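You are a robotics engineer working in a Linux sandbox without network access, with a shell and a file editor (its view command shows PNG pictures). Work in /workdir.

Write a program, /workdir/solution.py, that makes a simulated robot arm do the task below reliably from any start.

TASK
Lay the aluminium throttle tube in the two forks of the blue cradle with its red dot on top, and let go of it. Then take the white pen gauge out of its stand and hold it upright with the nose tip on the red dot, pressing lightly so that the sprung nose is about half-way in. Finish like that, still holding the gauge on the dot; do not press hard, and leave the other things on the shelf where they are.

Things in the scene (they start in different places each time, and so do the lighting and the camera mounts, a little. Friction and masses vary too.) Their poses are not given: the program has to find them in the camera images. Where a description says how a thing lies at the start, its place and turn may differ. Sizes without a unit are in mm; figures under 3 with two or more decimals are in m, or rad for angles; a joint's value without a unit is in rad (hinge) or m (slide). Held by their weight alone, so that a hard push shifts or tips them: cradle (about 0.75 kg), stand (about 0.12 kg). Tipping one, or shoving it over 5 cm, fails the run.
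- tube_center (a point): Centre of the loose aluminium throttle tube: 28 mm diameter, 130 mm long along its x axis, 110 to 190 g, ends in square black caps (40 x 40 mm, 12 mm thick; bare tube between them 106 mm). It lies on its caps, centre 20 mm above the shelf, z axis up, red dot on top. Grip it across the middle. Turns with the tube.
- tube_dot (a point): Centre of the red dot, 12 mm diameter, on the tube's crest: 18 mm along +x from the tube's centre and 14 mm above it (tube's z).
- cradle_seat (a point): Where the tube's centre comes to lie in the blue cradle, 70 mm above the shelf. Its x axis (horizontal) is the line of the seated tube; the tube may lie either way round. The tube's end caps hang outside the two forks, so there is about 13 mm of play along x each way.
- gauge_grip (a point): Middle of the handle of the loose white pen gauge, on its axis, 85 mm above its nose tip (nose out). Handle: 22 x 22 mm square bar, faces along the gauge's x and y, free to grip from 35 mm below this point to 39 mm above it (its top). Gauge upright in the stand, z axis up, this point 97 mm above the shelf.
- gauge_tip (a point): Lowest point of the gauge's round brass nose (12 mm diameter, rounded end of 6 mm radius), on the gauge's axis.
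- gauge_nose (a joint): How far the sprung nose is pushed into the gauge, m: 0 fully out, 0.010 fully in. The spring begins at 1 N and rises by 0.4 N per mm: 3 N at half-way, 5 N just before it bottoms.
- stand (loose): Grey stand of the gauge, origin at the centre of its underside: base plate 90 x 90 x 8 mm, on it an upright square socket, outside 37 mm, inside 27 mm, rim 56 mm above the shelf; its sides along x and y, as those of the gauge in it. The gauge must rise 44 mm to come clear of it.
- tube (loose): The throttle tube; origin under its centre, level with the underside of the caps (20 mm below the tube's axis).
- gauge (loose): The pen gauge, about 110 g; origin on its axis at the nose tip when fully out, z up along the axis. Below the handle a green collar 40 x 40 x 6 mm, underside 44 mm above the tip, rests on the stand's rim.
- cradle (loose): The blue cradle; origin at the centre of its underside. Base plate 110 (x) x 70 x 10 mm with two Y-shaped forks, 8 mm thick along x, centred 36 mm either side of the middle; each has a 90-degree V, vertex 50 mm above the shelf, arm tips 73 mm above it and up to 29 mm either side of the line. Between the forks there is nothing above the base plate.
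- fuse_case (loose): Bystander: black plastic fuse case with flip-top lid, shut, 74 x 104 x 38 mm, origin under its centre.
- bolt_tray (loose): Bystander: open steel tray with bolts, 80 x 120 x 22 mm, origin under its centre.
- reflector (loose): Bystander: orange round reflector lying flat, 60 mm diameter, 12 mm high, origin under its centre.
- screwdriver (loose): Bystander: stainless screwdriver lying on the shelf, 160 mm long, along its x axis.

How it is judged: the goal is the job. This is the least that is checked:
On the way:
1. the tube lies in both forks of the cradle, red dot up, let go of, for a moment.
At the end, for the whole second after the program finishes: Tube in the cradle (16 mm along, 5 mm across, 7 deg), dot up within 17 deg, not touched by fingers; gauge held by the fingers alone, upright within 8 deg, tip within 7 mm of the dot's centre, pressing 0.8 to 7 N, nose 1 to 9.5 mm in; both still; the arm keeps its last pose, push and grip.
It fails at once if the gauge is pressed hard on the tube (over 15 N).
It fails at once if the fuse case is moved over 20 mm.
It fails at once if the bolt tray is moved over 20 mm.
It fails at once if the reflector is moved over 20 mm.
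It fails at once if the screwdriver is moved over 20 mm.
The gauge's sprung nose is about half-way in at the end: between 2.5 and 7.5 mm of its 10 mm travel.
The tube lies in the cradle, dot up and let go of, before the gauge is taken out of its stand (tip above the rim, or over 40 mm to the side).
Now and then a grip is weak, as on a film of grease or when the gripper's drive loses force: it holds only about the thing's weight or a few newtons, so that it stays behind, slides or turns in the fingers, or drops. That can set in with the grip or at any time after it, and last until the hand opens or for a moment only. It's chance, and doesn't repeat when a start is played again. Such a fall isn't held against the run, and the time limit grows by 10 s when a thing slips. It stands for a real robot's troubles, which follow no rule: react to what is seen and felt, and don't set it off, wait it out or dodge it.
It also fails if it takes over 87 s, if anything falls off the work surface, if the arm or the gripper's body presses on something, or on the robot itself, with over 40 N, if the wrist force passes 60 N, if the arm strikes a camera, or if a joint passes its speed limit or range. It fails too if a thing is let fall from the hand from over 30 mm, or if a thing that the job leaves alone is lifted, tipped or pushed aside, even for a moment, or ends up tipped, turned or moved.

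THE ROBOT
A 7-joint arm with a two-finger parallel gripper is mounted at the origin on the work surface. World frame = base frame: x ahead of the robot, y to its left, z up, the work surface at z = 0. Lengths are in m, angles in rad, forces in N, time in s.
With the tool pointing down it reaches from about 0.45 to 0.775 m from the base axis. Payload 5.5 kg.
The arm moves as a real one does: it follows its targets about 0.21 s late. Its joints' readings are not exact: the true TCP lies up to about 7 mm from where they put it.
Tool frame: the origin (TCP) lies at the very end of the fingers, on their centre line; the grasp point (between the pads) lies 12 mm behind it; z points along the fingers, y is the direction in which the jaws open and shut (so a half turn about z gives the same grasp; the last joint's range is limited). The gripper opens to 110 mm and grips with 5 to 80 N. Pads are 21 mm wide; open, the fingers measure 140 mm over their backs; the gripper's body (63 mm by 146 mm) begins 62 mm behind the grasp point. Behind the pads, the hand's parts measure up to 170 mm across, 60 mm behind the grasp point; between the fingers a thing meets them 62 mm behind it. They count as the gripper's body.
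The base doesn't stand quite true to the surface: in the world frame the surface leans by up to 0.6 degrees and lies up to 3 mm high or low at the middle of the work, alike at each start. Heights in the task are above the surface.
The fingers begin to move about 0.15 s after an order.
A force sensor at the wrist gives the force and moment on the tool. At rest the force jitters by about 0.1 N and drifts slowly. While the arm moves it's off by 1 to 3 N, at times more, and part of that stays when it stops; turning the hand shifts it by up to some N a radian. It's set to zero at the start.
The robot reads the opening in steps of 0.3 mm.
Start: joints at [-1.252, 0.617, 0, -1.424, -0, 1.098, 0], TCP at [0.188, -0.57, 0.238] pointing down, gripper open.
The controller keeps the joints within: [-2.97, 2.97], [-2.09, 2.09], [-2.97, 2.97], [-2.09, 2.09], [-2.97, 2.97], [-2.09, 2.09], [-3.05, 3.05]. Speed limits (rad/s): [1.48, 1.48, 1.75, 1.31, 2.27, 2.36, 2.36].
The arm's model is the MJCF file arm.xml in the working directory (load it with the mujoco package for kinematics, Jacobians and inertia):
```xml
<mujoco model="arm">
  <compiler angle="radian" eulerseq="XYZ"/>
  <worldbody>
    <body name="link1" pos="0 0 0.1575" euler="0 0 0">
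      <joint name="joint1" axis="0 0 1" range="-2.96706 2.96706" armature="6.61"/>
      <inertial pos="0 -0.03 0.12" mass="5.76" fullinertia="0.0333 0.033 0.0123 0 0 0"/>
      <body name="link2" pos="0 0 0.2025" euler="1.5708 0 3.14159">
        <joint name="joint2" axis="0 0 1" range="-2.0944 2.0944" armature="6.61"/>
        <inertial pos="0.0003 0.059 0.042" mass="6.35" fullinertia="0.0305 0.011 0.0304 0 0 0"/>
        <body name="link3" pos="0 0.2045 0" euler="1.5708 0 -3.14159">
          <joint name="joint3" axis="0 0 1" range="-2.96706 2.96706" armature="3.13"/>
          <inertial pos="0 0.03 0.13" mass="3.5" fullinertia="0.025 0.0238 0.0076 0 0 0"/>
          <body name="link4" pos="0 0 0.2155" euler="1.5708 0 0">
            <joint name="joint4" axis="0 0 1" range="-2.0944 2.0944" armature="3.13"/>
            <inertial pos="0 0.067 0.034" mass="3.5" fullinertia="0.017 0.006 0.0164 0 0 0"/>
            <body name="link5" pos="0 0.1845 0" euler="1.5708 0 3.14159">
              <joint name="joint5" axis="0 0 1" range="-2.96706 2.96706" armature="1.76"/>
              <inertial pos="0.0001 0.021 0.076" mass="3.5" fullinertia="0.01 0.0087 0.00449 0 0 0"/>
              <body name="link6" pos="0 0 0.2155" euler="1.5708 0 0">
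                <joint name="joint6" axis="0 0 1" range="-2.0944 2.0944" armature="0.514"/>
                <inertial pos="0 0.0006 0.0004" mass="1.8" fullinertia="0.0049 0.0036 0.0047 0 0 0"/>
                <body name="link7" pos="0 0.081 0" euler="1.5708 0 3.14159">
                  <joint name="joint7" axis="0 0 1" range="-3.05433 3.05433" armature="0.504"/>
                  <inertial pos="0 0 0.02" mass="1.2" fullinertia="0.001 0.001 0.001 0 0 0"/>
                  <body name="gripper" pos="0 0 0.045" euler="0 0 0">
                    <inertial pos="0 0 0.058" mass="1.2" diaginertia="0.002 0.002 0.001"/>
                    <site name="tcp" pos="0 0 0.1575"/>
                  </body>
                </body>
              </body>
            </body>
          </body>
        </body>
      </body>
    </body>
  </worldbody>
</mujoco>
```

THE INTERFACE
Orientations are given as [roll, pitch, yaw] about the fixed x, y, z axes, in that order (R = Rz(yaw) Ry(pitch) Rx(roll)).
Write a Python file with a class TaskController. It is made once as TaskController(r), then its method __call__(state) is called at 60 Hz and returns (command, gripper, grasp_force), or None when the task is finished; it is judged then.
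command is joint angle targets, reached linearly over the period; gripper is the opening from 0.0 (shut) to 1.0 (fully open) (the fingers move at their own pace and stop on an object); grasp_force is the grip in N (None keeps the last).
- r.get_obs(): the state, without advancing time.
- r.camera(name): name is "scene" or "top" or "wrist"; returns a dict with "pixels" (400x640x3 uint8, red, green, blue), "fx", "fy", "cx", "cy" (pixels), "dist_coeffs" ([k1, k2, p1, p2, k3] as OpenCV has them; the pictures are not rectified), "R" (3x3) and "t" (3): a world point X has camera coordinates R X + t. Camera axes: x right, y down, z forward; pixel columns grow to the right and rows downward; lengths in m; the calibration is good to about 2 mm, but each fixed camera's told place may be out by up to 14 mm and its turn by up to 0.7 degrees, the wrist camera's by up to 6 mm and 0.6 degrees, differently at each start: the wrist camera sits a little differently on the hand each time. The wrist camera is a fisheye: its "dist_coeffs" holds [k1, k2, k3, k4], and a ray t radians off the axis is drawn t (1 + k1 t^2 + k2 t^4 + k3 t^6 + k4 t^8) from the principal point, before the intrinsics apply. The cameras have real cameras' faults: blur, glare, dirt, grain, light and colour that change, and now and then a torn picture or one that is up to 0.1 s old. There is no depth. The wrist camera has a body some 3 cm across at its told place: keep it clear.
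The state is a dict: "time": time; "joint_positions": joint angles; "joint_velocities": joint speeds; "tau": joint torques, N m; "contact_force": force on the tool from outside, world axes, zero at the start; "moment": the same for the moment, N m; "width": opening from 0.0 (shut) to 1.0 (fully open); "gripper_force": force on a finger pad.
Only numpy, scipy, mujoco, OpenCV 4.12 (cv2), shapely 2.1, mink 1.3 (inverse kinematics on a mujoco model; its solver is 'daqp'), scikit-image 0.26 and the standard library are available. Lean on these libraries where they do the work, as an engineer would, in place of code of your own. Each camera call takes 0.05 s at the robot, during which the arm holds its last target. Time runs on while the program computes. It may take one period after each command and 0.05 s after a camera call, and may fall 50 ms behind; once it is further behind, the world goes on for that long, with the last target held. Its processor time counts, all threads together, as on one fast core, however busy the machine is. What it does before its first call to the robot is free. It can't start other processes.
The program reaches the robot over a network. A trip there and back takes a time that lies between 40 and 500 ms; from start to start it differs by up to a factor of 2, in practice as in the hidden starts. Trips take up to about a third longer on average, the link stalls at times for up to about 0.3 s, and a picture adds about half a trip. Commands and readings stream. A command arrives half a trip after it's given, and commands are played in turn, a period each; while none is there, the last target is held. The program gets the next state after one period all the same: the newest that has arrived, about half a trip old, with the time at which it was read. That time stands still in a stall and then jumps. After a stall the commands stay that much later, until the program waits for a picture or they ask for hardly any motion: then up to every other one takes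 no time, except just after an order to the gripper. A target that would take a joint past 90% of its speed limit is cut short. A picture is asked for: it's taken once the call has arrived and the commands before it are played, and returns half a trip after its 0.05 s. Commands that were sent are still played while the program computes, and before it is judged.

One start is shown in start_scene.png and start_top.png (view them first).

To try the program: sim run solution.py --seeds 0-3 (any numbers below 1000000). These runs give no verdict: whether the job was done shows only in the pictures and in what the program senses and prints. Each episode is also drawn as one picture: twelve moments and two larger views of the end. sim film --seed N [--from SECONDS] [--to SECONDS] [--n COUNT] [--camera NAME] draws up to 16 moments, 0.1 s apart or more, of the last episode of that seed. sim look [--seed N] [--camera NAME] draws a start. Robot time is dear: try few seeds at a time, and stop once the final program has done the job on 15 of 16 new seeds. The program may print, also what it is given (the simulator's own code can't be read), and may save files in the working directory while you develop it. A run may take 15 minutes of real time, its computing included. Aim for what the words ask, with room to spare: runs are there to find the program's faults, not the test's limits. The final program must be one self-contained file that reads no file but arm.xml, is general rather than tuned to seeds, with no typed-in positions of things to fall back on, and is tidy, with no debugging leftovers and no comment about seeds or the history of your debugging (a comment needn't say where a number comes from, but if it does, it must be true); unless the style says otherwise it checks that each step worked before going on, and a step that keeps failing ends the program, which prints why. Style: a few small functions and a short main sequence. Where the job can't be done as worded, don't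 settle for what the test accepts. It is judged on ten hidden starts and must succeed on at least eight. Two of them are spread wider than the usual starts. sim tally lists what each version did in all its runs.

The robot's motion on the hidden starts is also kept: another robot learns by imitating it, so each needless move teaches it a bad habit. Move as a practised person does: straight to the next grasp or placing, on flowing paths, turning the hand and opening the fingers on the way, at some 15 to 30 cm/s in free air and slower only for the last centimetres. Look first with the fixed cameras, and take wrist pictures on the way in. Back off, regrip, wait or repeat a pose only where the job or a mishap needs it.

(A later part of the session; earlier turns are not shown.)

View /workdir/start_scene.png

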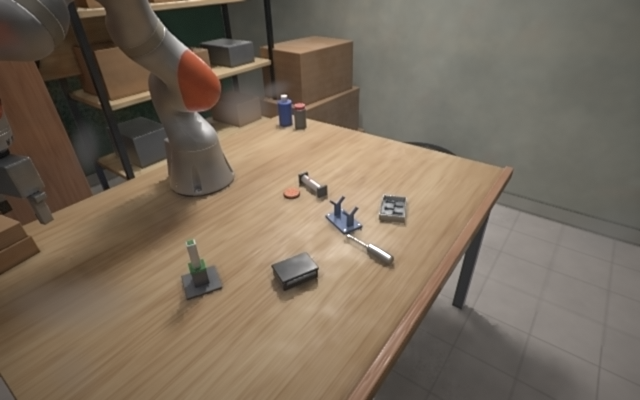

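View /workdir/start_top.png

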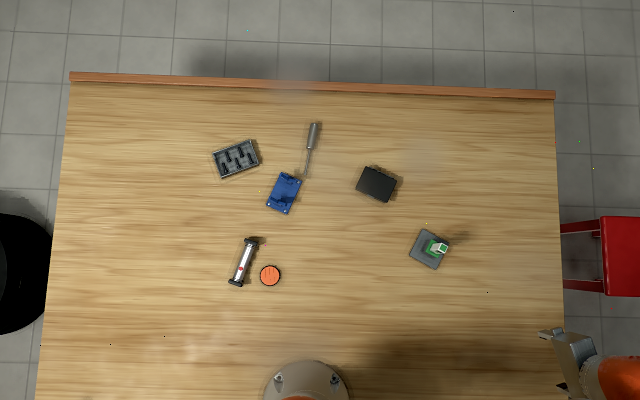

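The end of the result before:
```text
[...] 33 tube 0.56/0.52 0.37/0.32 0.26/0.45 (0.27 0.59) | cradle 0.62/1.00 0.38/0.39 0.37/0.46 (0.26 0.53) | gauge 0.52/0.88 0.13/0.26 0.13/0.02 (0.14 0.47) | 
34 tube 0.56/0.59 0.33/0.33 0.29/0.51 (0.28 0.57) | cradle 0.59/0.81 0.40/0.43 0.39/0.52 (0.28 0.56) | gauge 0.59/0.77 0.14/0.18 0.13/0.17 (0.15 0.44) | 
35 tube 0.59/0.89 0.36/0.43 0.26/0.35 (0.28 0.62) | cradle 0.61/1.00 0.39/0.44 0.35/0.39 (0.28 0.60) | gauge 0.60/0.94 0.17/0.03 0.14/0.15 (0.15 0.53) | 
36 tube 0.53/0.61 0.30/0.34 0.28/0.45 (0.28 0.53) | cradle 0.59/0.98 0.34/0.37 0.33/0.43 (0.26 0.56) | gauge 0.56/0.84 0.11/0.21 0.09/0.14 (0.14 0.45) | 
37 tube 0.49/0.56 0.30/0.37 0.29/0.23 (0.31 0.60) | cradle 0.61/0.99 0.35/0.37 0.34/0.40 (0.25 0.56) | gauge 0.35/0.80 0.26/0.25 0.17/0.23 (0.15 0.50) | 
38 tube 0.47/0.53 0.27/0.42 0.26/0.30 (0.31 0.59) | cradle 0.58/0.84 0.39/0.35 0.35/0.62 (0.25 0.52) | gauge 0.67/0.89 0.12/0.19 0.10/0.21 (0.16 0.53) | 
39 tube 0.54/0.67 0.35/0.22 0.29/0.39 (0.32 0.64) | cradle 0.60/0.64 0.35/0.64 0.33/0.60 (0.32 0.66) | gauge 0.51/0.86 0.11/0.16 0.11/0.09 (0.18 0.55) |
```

```bash
cd /workdir; cat > dev/ctl0.py <<'E'

# ---------------------------------------------------------------- the arm

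DT = 1 / 60
SPEED_LIMITS = np.array([1.48, 1.48, 1.75, 1.31, 2.27, 2.36, 2.36])
FULL_OPENING = 110 * MM
FREE, NEAR = 0.25, 0.06
TURN_RATE = 1.1
DOWN = pose(rotvec=(0, np.pi, 0))


def to_polar(T):
    bearing = np.arctan2(T[1, 3], T[0, 3])
    turns = Rotation.from_matrix((pose(rotvec=(0, 0, -bearing)) @ T @ inv(DOWN))[:3, :3]).as_euler("ZYX")
    return np.r_[np.hypot(*T[:2, 3]), bearing, T[2, 3], turns]


def from_polar(c):
    turn = Rotation.from_euler("ZYX", c[3:]).as_rotvec()
    return pose(rotvec=(0, 0, c[1])) @ pose((c[0], 0, c[2]), turn) @ DOWN


def raised(T, dz):
    return pose((0, 0, dz)) @ T


def trajectory(start, legs, blend):
    corners, times = [to_polar(start)], [0]
    for T, speed in legs:
        corners.append(to_polar(T))
        step = corners[-1] - corners[-2]
        length = np.linalg.norm(step[:3] * (1, corners[-1][0], 1))
        times.append(times[-1] + max(length / speed, np.linalg.norm(step[3:]) / TURN_RATE, DT))
    window = np.hanning(int(blend / DT) + 2)[1:-1]
    t = np.arange(-blend, times[-1] + blend + DT, DT)
    return np.transpose([np.convolve(np.interp(t, times, c), window / window.sum(), "valid") for c in np.transpose(corners)])


class Robot:
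    def __init__(self, r):
        model = mujoco.MjModel.from_xml_path("arm.xml")
        self.r = r
        self.ik, self.fk = mink.Configuration(model), mink.Configuration(model)
        self.reach = mink.FrameTask("tcp", "site", 1.0, 0.5)
        self.elbow = mink.PostureTask(model, cost=[0, 0, 0.02, 0, 0, 0, 0])
        self.elbow.set_target(np.zeros(7))
        self.limits = [mink.ConfigurationLimit(model, min_distance_from_limits=0.02)]
        self.opening, self.grip = FULL_OPENING, 40
        self.history = []

    def sense(self, state):
        if not self.history:
            self.ik.update(state["joint_positions"])
        self.fk.update(state["joint_positions"])
        self.hand = self.fk.get_transform_frame_to_world("tcp", "site").as_matrix()
        self.width = state["width"] * FULL_OPENING
        self.state = state
        self.history.append((state["time"], self.hand[2, 3], *state["contact_force"]))

    @property
    def target(self):
        return self.ik.get_transform_frame_to_world("tcp", "site").as_matrix()

    def force(self, n=6):
        return np.mean(self.history[-n:], axis=0)[2:]

    def aim(self, T):
        self.reach.set_target(mink.SE3.from_matrix(T))
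        for _ in range(2):
            self.ik.integrate_inplace(mink.solve_ik(self.ik, [self.reach, self.elbow], 1, "daqp", 1e-5, limits=self.limits), 1)

    def move(self, legs, blend=0.6, until=None):
        path = trajectory(self.target, legs, blend)
        at, rate = 0, 1
        while at < len(path) - 1:
            if until and until():
                return True
            at, before = min(at + rate, len(path) - 1), self.ik.q
            i = min(int(at), len(path) - 2)
            self.aim(from_polar(path[i] + (at - i) * (path[i + 1] - path[i])))
            rate = min(1, rate * 0.7 / (np.max(np.abs(self.ik.q - before) / (SPEED_LIMITS * DT)) + 1e-9))
            yield
        return False

    def wait(self, seconds, until=None):
        for _ in range(round(seconds / DT)):
            if until and until():
                return True
            yield
        return False

    def settle(self, within):
        yield from self.wait(1.5, lambda: np.linalg.norm((self.hand - self.target)[:3, 3]) < within)

    def fingers(self, hand):
        return {"palm": hand, "left": hand @ pose((0, self.width / 2, 0)), "right": hand @ pose((0, -self.width / 2, 0))}

    def calibrate(self):
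        shot = self.r.camera("wrist")
        self.told_mount = View(shot).T @ self.hand
        view = View(shot, self.told_mount)
        frame, shifts = pose(view.eye), np.arange(-7.5, 8, 1.5) * MM
        seen = search(view, self.fingers(np.eye(4)), {}, frame, [shifts] * 3 + [[0]] * 3)
        seen, found = refine(view, seen, {}, frame, np.array([4 * MM] * 3 + [0.35 * DEG] * 3))
        self.mount = self.told_mount @ seen["palm"]

    def look(self):
        yield from self.settle(8 * MM)
        shot = self.r.camera("wrist")
        hand = inv(View(shot).T) @ self.told_mount
        return View(shot, self.mount @ inv(hand)), hand


def span(half, step):
    return np.arange(-half, half + step / 2, step)


def fit(view, poses, others, frame, doubt):
    """doubt in mm and degrees"""
    grid = [span(d, 2 if i < 2 else 4) * (MM if i < 3 else DEG) if d >= 4 else [0] for i, d in enumerate(doubt)]
    poses = search(view, poses, others, frame, grid)
    return refine(view, poses, others, frame, np.multiply(doubt, [MM] * 3 + [DEG] * 3))


def nearest(robot, T, ways):
    options = [T @ pose(rotvec=(0, 0, 2 * np.pi * k / ways)) for k in range(ways)]
    now = to_polar(robot.target)[3]
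    return min(options, key=lambda H: abs(to_polar(H)[3] - now) + 10 * (abs(to_polar(H)[3]) > 2.6))


def upright(T, z=None):
    return pose((*T[:2, 3], T[2, 3] if z is None else z), (0, 0, yaw_of(T)))


def job(robot):
    top = View(robot.r.camera("top"))
    robot.calibrate()
    w = {}
    for P0, h, per in (({'tube':pose((0,0,.02))},.025,np.pi),({'cradle':np.eye(4)},.01,np.pi),({'stand':np.eye(4),'gauge':pose((0,0,.012))},.04,np.pi/2)):
        _, T = next(candidates(top, P0, h, per))
        w.update(fit(top, {k: T @ p for k, p in P0.items()}, {}, T, (16, 16, .1, .1, .1, 12))[0])
    robot.opening = 50 * MM
    over = nearest(robot, upright(w["tube"], .09) @ DOWN, 2)
    yield from robot.move([(raised(over, .07), FREE), (over, .15)], .7)
    view, hand = yield from robot.look()
    tube = fit(view, {"tube": w["tube"]}, robot.fingers(hand), w["tube"], (32, 32, 8, .5, .5, 4))[0]["tube"]
    shift = pose((*(tube - w["tube"])[:2, 3], 0)); print('tube', (tube - w["tube"])[:3, 3] / MM)
    w = {k: shift @ T for k, T in w.items()}
    grasp = nearest(robot, raised(upright(tube), -11 * MM) @ DOWN, 2)
    yield from robot.move([(raised(grasp, .045), .15), (raised(grasp, .01), .15), (grasp, NEAR)], .4)
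    yield from robot.settle(2 * MM)
    robot.opening = 0
    yield from robot.wait(1.5, lambda: robot.state["gripper_force"] > 20)
    yield from robot.wait(.1)
    held = inv(grasp) @ upright(tube)
    over = nearest(robot, upright(w["cradle"], .10) @ DOWN, 2)
    yield from robot.move([(raised(grasp, .1), .2), (raised(over, .015), FREE), (over, .1)], .7)
    if robot.width < .02: print('LOST tube'); yield from robot.look(); return
    view, hand = yield from robot.look()
    tube = fit(view, {"tube": hand @ held}, robot.fingers(hand), hand @ held, (3, .5, 3, 3, 3, .5))[0]["tube"]
    print('in hand', (inv(hand @ held) @ tube)[:3, 3] / MM)
    held = inv(hand) @ tube
    cradle = fit(view, {"cradle": w["cradle"]}, {**robot.fingers(hand), "tube": tube}, w["cradle"], (16, 16, 8, .5, .5, 4))[0]["cradle"]
    print('cradle', (cradle - w["cradle"])[:3, 3] / MM)
    seat = nearest(robot, upright(cradle @ pose((0, 0, .07))) @ DOWN, 2) @ pose((-held[0, 3], 0, -held[2, 3]))
    yield from robot.move([(raised(seat, .025), .12), (raised(seat, .004), .08)], .4)
    yield from robot.settle(1 * MM)
    f0 = robot.force()
    yield from robot.move([(raised(seat, -.005), .004)], .1, lambda: robot.force(3)[2] - f0[2] > 2)
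    print('contact', (robot.hand - seat)[:3, 3] / MM, robot.force(3) - f0)
    robot.aim(robot.hand)
    yield from robot.wait(.7)
    print('rest', (robot.hand - seat)[:3, 3] / MM, robot.force(3) - f0)
    robot.opening = 50 * MM
    yield from robot.wait(1.5, lambda: robot.width > .045)
    view, hand = yield from robot.look()
    tube = fit(view, {"tube": hand @ held}, {**robot.fingers(hand), "cradle": cradle}, hand @ held, (3, 3, 3, 20, 1, 2))[0]["tube"]
    print('released', (inv(cradle) @ tube)[:3, 3] / MM, Rotation.from_matrix((inv(cradle) @ tube)[:3, :3]).as_euler('xyz') / DEG)
    over = nearest(robot, upright(w["gauge"], .165) @ DOWN, 4)
    yield from robot.move([(raised(seat, .09), .2), (raised(over, .01), FREE), (over, .1)], .7)
    view, hand = yield from robot.look()
    both = fit(view, {k: w[k] for k in ("stand", "gauge")}, robot.fingers(hand), w["stand"], (16, 16, 8, .5, .5, 4))[0]
    gauge = fit(view, {"gauge": both["gauge"]}, {**robot.fingers(hand), "stand": both["stand"]}, both["gauge"], (1.5, 1.5, .3, .7, .7, 2))[0]["gauge"]
    print('gauge', (gauge - w["gauge"])[:3, 3] / MM, (gauge - both["gauge"])[:3, 3] / MM)
    grasp = nearest(robot, upright(gauge @ pose((0, 0, .073))) @ DOWN, 4)
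    yield from robot.move([(raised(grasp, .06), .15), (raised(grasp, .01), .15), (grasp, NEAR)], .4)
    yield from robot.settle(2 * MM)
    robot.opening = 0
    yield from robot.wait(1.5, lambda: robot.state["gripper_force"] > 20)
    yield from robot.wait(.1)
    held = inv(grasp) @ gauge
    c = to_polar(grasp); c[:3] = to_polar(raised(tube, .014 + .073 + .035))[:3]
    over = from_polar(c)
    yield from robot.move([(raised(grasp, .05), .1), (raised(grasp, .10), .2), (raised(over, .005), FREE), (over, .1)], .6)
    if robot.width < .015: print('LOST gauge'); yield from robot.look(); return
    view, hand = yield from robot.look()
    gauge = fit(view, {"gauge": hand @ held}, robot.fingers(hand), hand @ held @ pose((0, 0, .085)), (1.5, 1.5, 2, 1, 1, 2))[0]["gauge"]
    print('in hand', (inv(hand) @ gauge)[:3, 3] / MM, held[:3, 3] / MM)
    t2 = fit(view, {"tube": tube}, {**robot.fingers(hand), "gauge": gauge, "cradle": cradle}, tube, (4, 4, 2, 8, 1, 2))[0]["tube"]
    print('tube again', (t2 - tube)[:3, 3] / MM)
    red = view.pixels.astype(np.float32) @ np.float32([1, -1, 0])
    dots = apply(t2, [(-.018, 0, .014), (.018, 0, .014)])
    dot = dots[sample(red, view.project(dots)[None]).argmax()]
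    touch = pose(dot - gauge[:3, 3]) @ hand
    yield from robot.move([(raised(touch, .015), .1), (raised(touch, .004), .06)], .4)
    yield from robot.settle(1 * MM)
    f0 = robot.force()
    yield from robot.move([(raised(touch, -.009), .005)], .1, lambda: robot.force(4)[2] - f0[2] > 2.3)
    yield from robot.wait(1)
    print('press', (robot.hand - touch)[:3, 3] / MM, robot.force(10) - f0)
    yield from robot.look()


class TaskController:
    def __init__(self, r):
        self.robot = Robot(r)
        self.steps = job(self.robot)

    def __call__(self, state):
        self.robot.sense(state)
        try:
            next(self.steps)
        except StopIteration:
            return None
        return self.robot.ik.q, self.robot.opening / FULL_OPENING, self.robot.grip
E
cat > dev/logtail.py <<'E'

import pickle as _pk, time as _tm, traceback as _tb
_FITS=[]; _SHOTS=[]; _Base=TaskController; _fit=fit
def fit(view,poses,others,frame,doubt,*a,**k):
    t=_tm.process_time(); out=_fit(view,poses,others,frame,doubt,*a,**k)
    _FITS.append(dict(shot=view.shot,T=view.T,poses=poses,others=others,frame=frame,doubt=doubt,out=out,cpu=_tm.process_time()-t)); return out
class _R:
    def __init__(s,r): s.r=r
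    def get_obs(s): return s.r.get_obs()
    def camera(s,n):
        d=s.r.camera(n); d['name']=n; d['time']=s.r.get_obs()['time']; _SHOTS.append(d); return d
class TaskController(_Base):
    def __init__(s,r): super().__init__(_R(r)); s.log=[]
    def __call__(s,st):
        try: out=super().__call__(st)
        except Exception: print(_tb.format_exc()); out=None
        if out is None:
            tag='%05d'%(abs(_SHOTS[0]['t'].sum())*1e7%1e5); print('tag',tag)
            _pk.dump(dict(log=s.log,fits=_FITS,shots=_SHOTS,mount=getattr(s.robot,'mount',None),told=getattr(s.robot,'told_mount',None)),open(f'data/run_{tag}_{int(_tm.time())%100000}.pkl','wb'))
        else: s.log.append((st,out,s.robot.hand,s.robot.target))
        return out
E
cat > dev/show.py <<'E'
import pickle,sys,glob,os,importlib
sys.path.insert(0,'.')
V=importlib.import_module(os.environ.get('MOD','vis'))
from draw import *
from plot import plot
def load(tag): return pickle.load(open(max(glob.glob(f'data/run_{tag}*'),key=os.path.getmtime),'rb'))
if __name__=='__main__':
  ims=[]
  for tag in sys.argv[1:]:
    D=load(tag)
    for f in D['fits']:
        if f['shot']['name']!='wrist' or 'palm' in f['poses']: continue
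        ims.append(overlay(V,V.View(f['shot'],f['T']),f['out'][0],f['others'],k=6,text='%s t%.1f %s %.2f cpu%.2f'%(tag,f['shot']['time'],'+'.join(f['poses']),f['out'][1],f['cpu'])))
  montage(ims,4 if len(ims)<=16 else 8,size=(490,490) if len(ims)<=16 else (250,250))
  L=D['log']; t=np.array([l[0]['time'] for l in L]); P=np.array([l[2][:3,3] for l in L])
  sp=np.r_[[0]*6,np.linalg.norm(P[6:]-P[:-6],axis=1)/np.maximum(t[6:]-t[:-6],.05)]
  plot(t,[('F',[l[0]['contact_force'] for l in L]),('z',[(l[2][2,3],l[3][2,3]) for l in L]),('speed',sp),('w mm, grip',[(l[0]['width']*110,l[0]['gripper_force']) for l in L])])
E
cat dev/vis.py dev/ctl0.py dev/logtail.py > try.py; sim run try.py --seeds 1-2
```

```text
seed 1: ran (27.71 s, 0.47 s of it while the program computed)
  peaks (forces smoothed over 0.04 s; joint_speed as a share of its limit): {'wrist_N': 2.8, 'joint_speed': 0.46}
  printed:
    tube [ 16.02083478 -20.20045784   5.47207884]
    in hand [ 1.41889535 -0.1548644  -2.60413041]
    cradle [-0.86120419  5.2549585   8.79161717]
    contact [-5.65785744e-02  6.60633310e-04 -3.89756324e+00] [-0.122364   -0.12619754  0.73022989]
    rest [-1.07703748e-01 -2.04981747e-03 -3.98275549e+00] [-0.097201   -0.06150391  0.61530546]
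    released [ 1.23978976  0.37867558 66.51397015] [ -4.45393764  -3.17041504 179.15476089]
    gauge [-4.02252187  7.39960593  0.21841434] [-0.17093635  0.17526621  0.00396511]
    in hand [ 0.57059569  0.38312604 72.94653495] [ 0.18925893  0.54697245 72.99770546]
    tube again [-0.53669822 -0.41017863 -0.01051395]
    press [-1.13049871e-02 -5.83560319e-03 -8.98050306e+00] [-0.32681031  0.14453425  1.96292047]
    tag 13030
seed 2: stopped at 13.02 s: the force at the wrist passed 60 N (13.02 s, 0.37 s of it while the program computed)
  peaks (forces smoothed over 0.04 s; joint_speed as a share of its limit): {'wrist_N': 60.38, 'joint_speed': 0.33}
  printed:
    tube [-6.71903539  2.23526665 -1.0742235 ]
    in hand [-2.06613077  0.03191735 -0.5604551 ]
    cradle [-5.92804848  2.59625247 -7.94829743]
    contact [ 0.23797432 -0.287747    5.00353831] [-0.59799224  0.04633777  2.61968887]
seed 1 drawn, picture: /workdir/pics/film_5_1.png
seed 2 drawn, picture: /workdir/pics/film_5_2.png
2 run
```

```bash
cd /workdir; python dev/show.py 13030
```

View /workdir/m.png

View /workdir/p.png

View /workdir/pics/film_5_1.png

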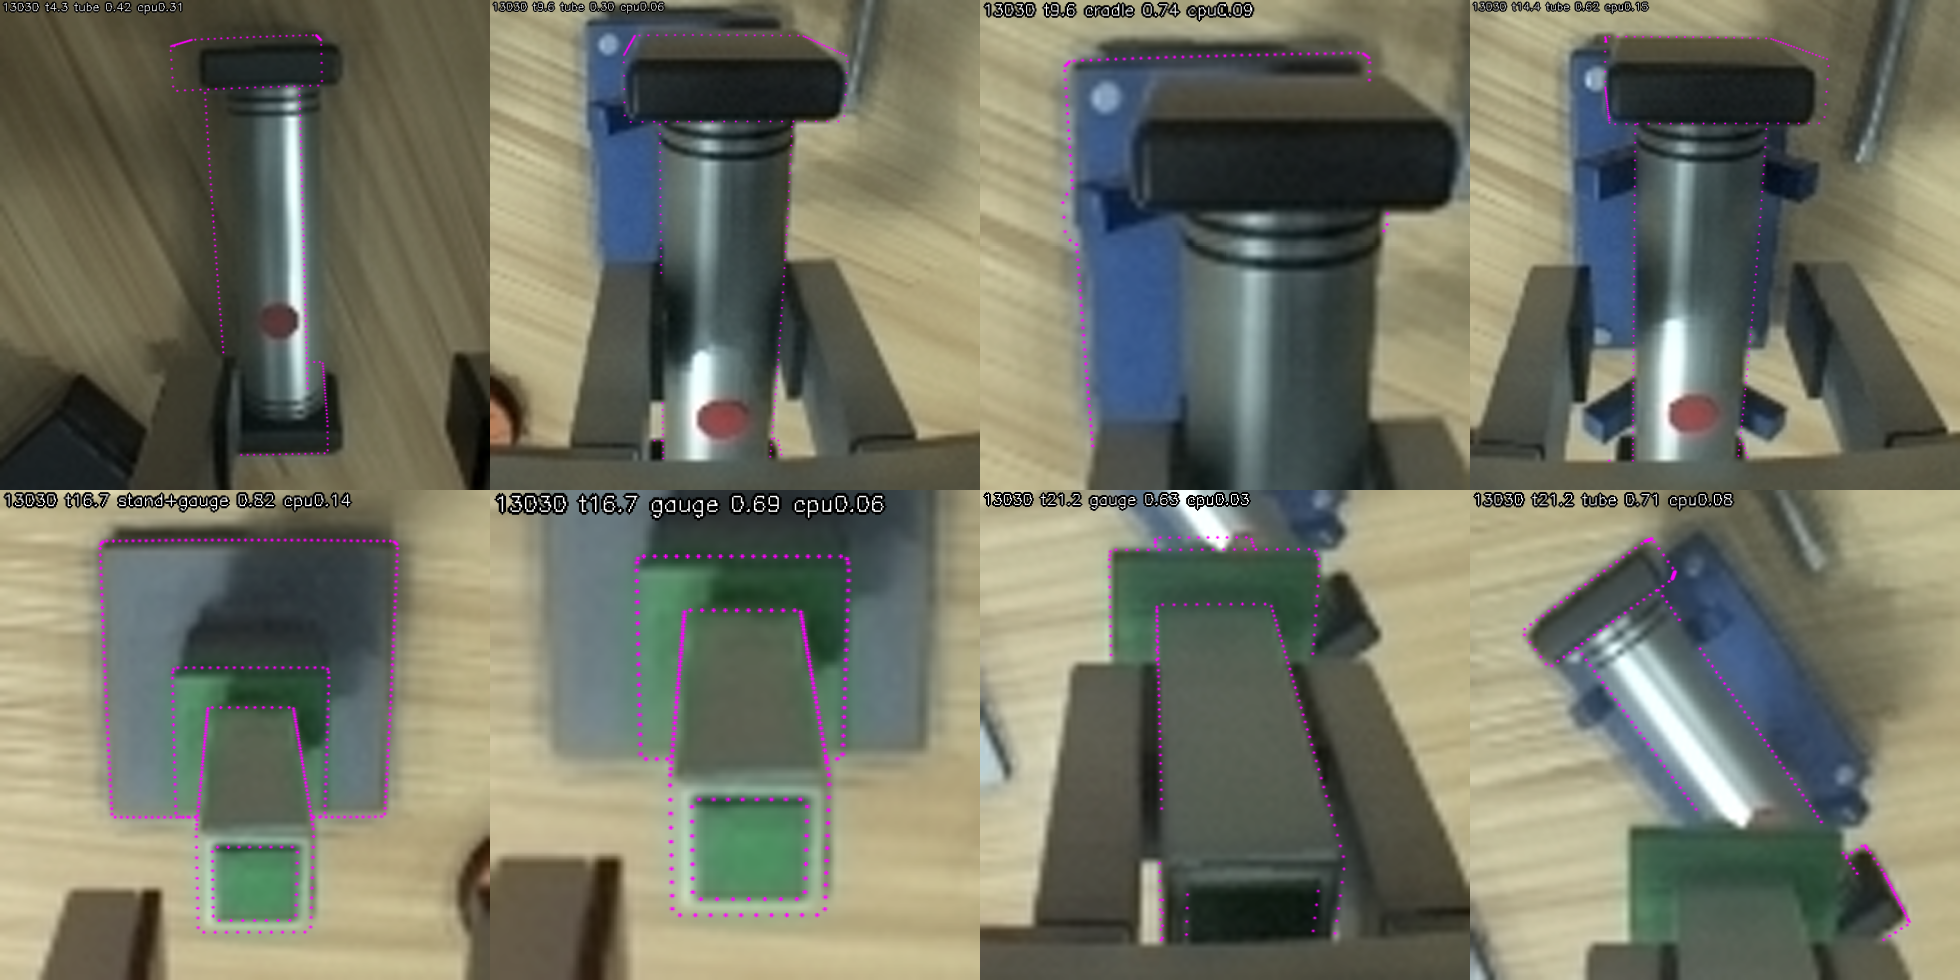

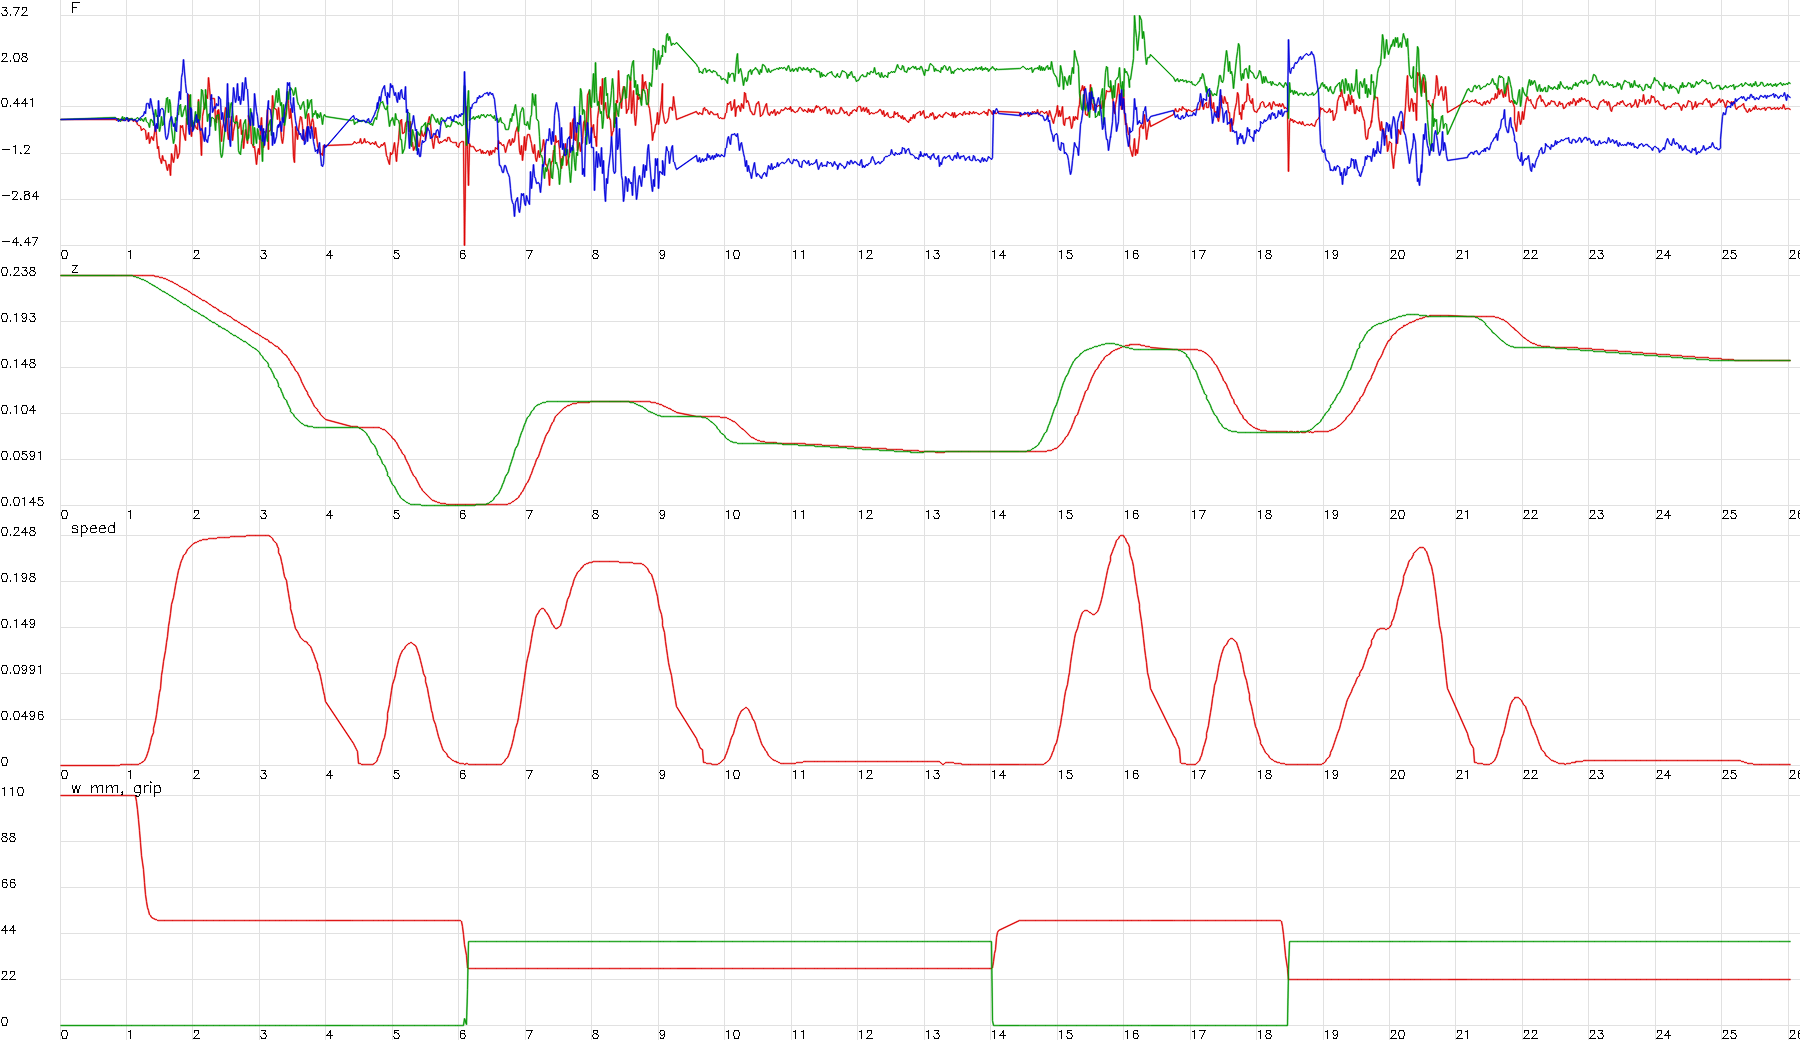

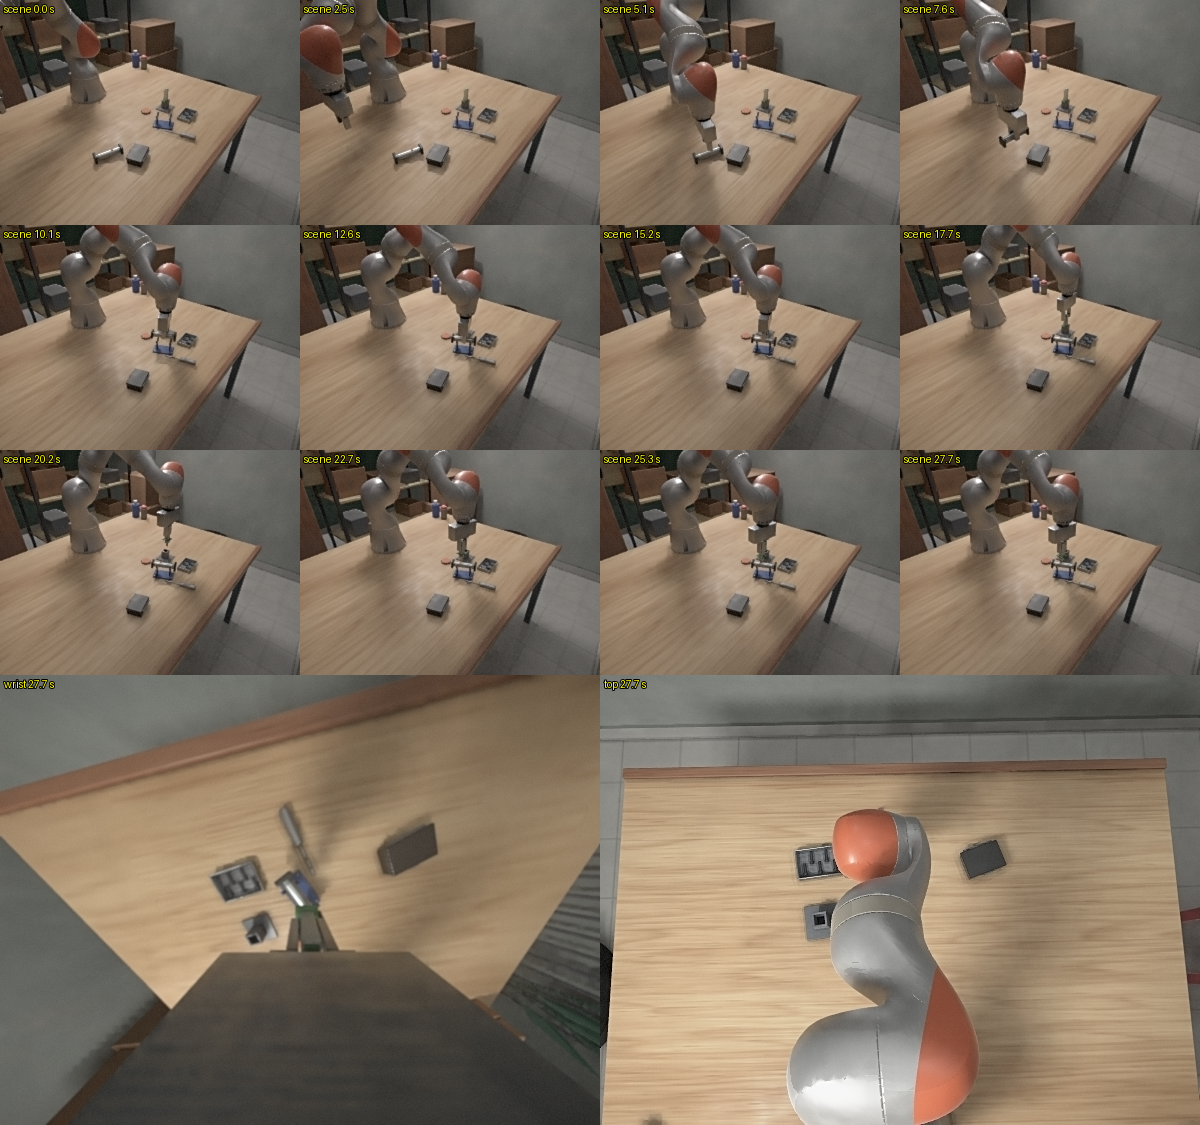

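```bash
cd /workdir; python - <<'E'
s=open('dev/vis.py').read()
s=s.replace('''"pose half colour round")''','''"pose half colour round bevel")''')
s=s.replace("roll=0, round=False):","roll=0, round=False, bevel=0):").replace("colour, round)\n","colour, round, bevel * MM)\n")
s=s.replace("(12, 40, 40), BLACK)","(12, 40, 40), BLACK, bevel=2.5)")
s=s.replace('''    return points[keep], along[keep], across[keep], step[keep]
''','''    for i, part in enumerate(own):
        if part.bevel:
            cut = part.bevel * (np.abs(across @ part.pose[:3, :3]).sum(axis=1) - 1)
            points += (cut * np.subtract(*(sides == i).astype(int)))[:, None] * across
    return points[keep], along[keep], across[keep], step[keep]
''')
s=s.replace('''    keep = ((0 <= sides) & (sides < len(own))).any(axis=0) & step.any(axis=1)''','''    keep = ((0 <= sides) & (sides < len(own))).any(axis=0) & (np.linalg.norm(step @ FEATURES.T, axis=1) > FAINT)''')
s=s.replace('''if FEATURES[2, 1] < 0: FEATURES[2] *= -1''','FAINT = 55')
s=s.replace('''        self.features = cv2.transform(self.pixels.astype(np.float32), FEATURES)''','''        wood = np.median(self.pixels[90:260:4, 200:440:4], axis=(0, 1))
        self.features = cv2.transform(self.pixels.astype(np.float32), FEATURES * WOOD / (wood + 1))''')
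open('dev/vis.py','w').write(s)
import sys; sys.path.insert(0,'dev')
from vis import *
C=dict(WOOD=WOOD,BLUE=BLUE,GREEN=GREEN,WHITE=WHITE,GREY=GREY,BLACK=BLACK,ALU=ALU,STEEL=STEEL)
print(FEATURES)
for a,b in itertools.combinations(C,2): print(a,b,(np.subtract(C[a],C[b])@FEATURES.T).round(), np.linalg.norm(np.subtract(C[a],C[b])@FEATURES.T).round())
E
```

```text
[[ 0.21209532  0.17302513  0.12279203]
 [-0.5010363   0.          0.8654263 ]
 [-0.499135    0.8169204  -0.28897288]]
WOOD BLUE [  41. -105.    1.] 113.0
WOOD GREEN [ 34. -33. -75.] 89.0
WOOD WHITE [ -8. -59.  -6.] 60.0
WOOD GREY [ 28. -41.  -6.] 50.0
WOOD BLACK [ 60. -15.  -1.] 62.0
WOOD ALU [ -1. -63.  -3.] 63.0
WOOD STEEL [ 37. -24.  -1.] 44.0
BLUE GREEN [ -7.  72. -75.] 105.0
BLUE WHITE [-49.  46.  -7.] 68.0
BLUE GREY [-13.  65.  -6.] 66.0
BLUE BLACK [19. 91. -2.] 93.0
BLUE ALU [-43.  43.  -4.] 61.0
BLUE STEEL [-4. 81. -2.] 81.0
GREEN WHITE [-42. -26.  68.] 85.0
GREEN GREY [-6. -8. 69.] 70.0
GREEN BLACK [26. 18. 74.] 80.0
GREEN ALU [-36. -30.  72.] 85.0
GREEN STEEL [ 3.  9. 73.] 74.0
WHITE GREY [36. 19.  1.] 41.0
WHITE BLACK [68. 45.  5.] 82.0
WHITE ALU [ 6. -3.  3.] 8.0
WHITE STEEL [45. 35.  5.] 57.0
GREY BLACK [32. 26.  4.] 42.0
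GREY ALU [-30. -22.   2.] 37.0
GREY STEEL [ 9. 17.  4.] 19.0
BLACK ALU [-62. -48.  -2.] 78.0
BLACK STEEL [-23. -10.  -0.] 25.0
ALU STEEL [38. 38.  2.] 54.0
```

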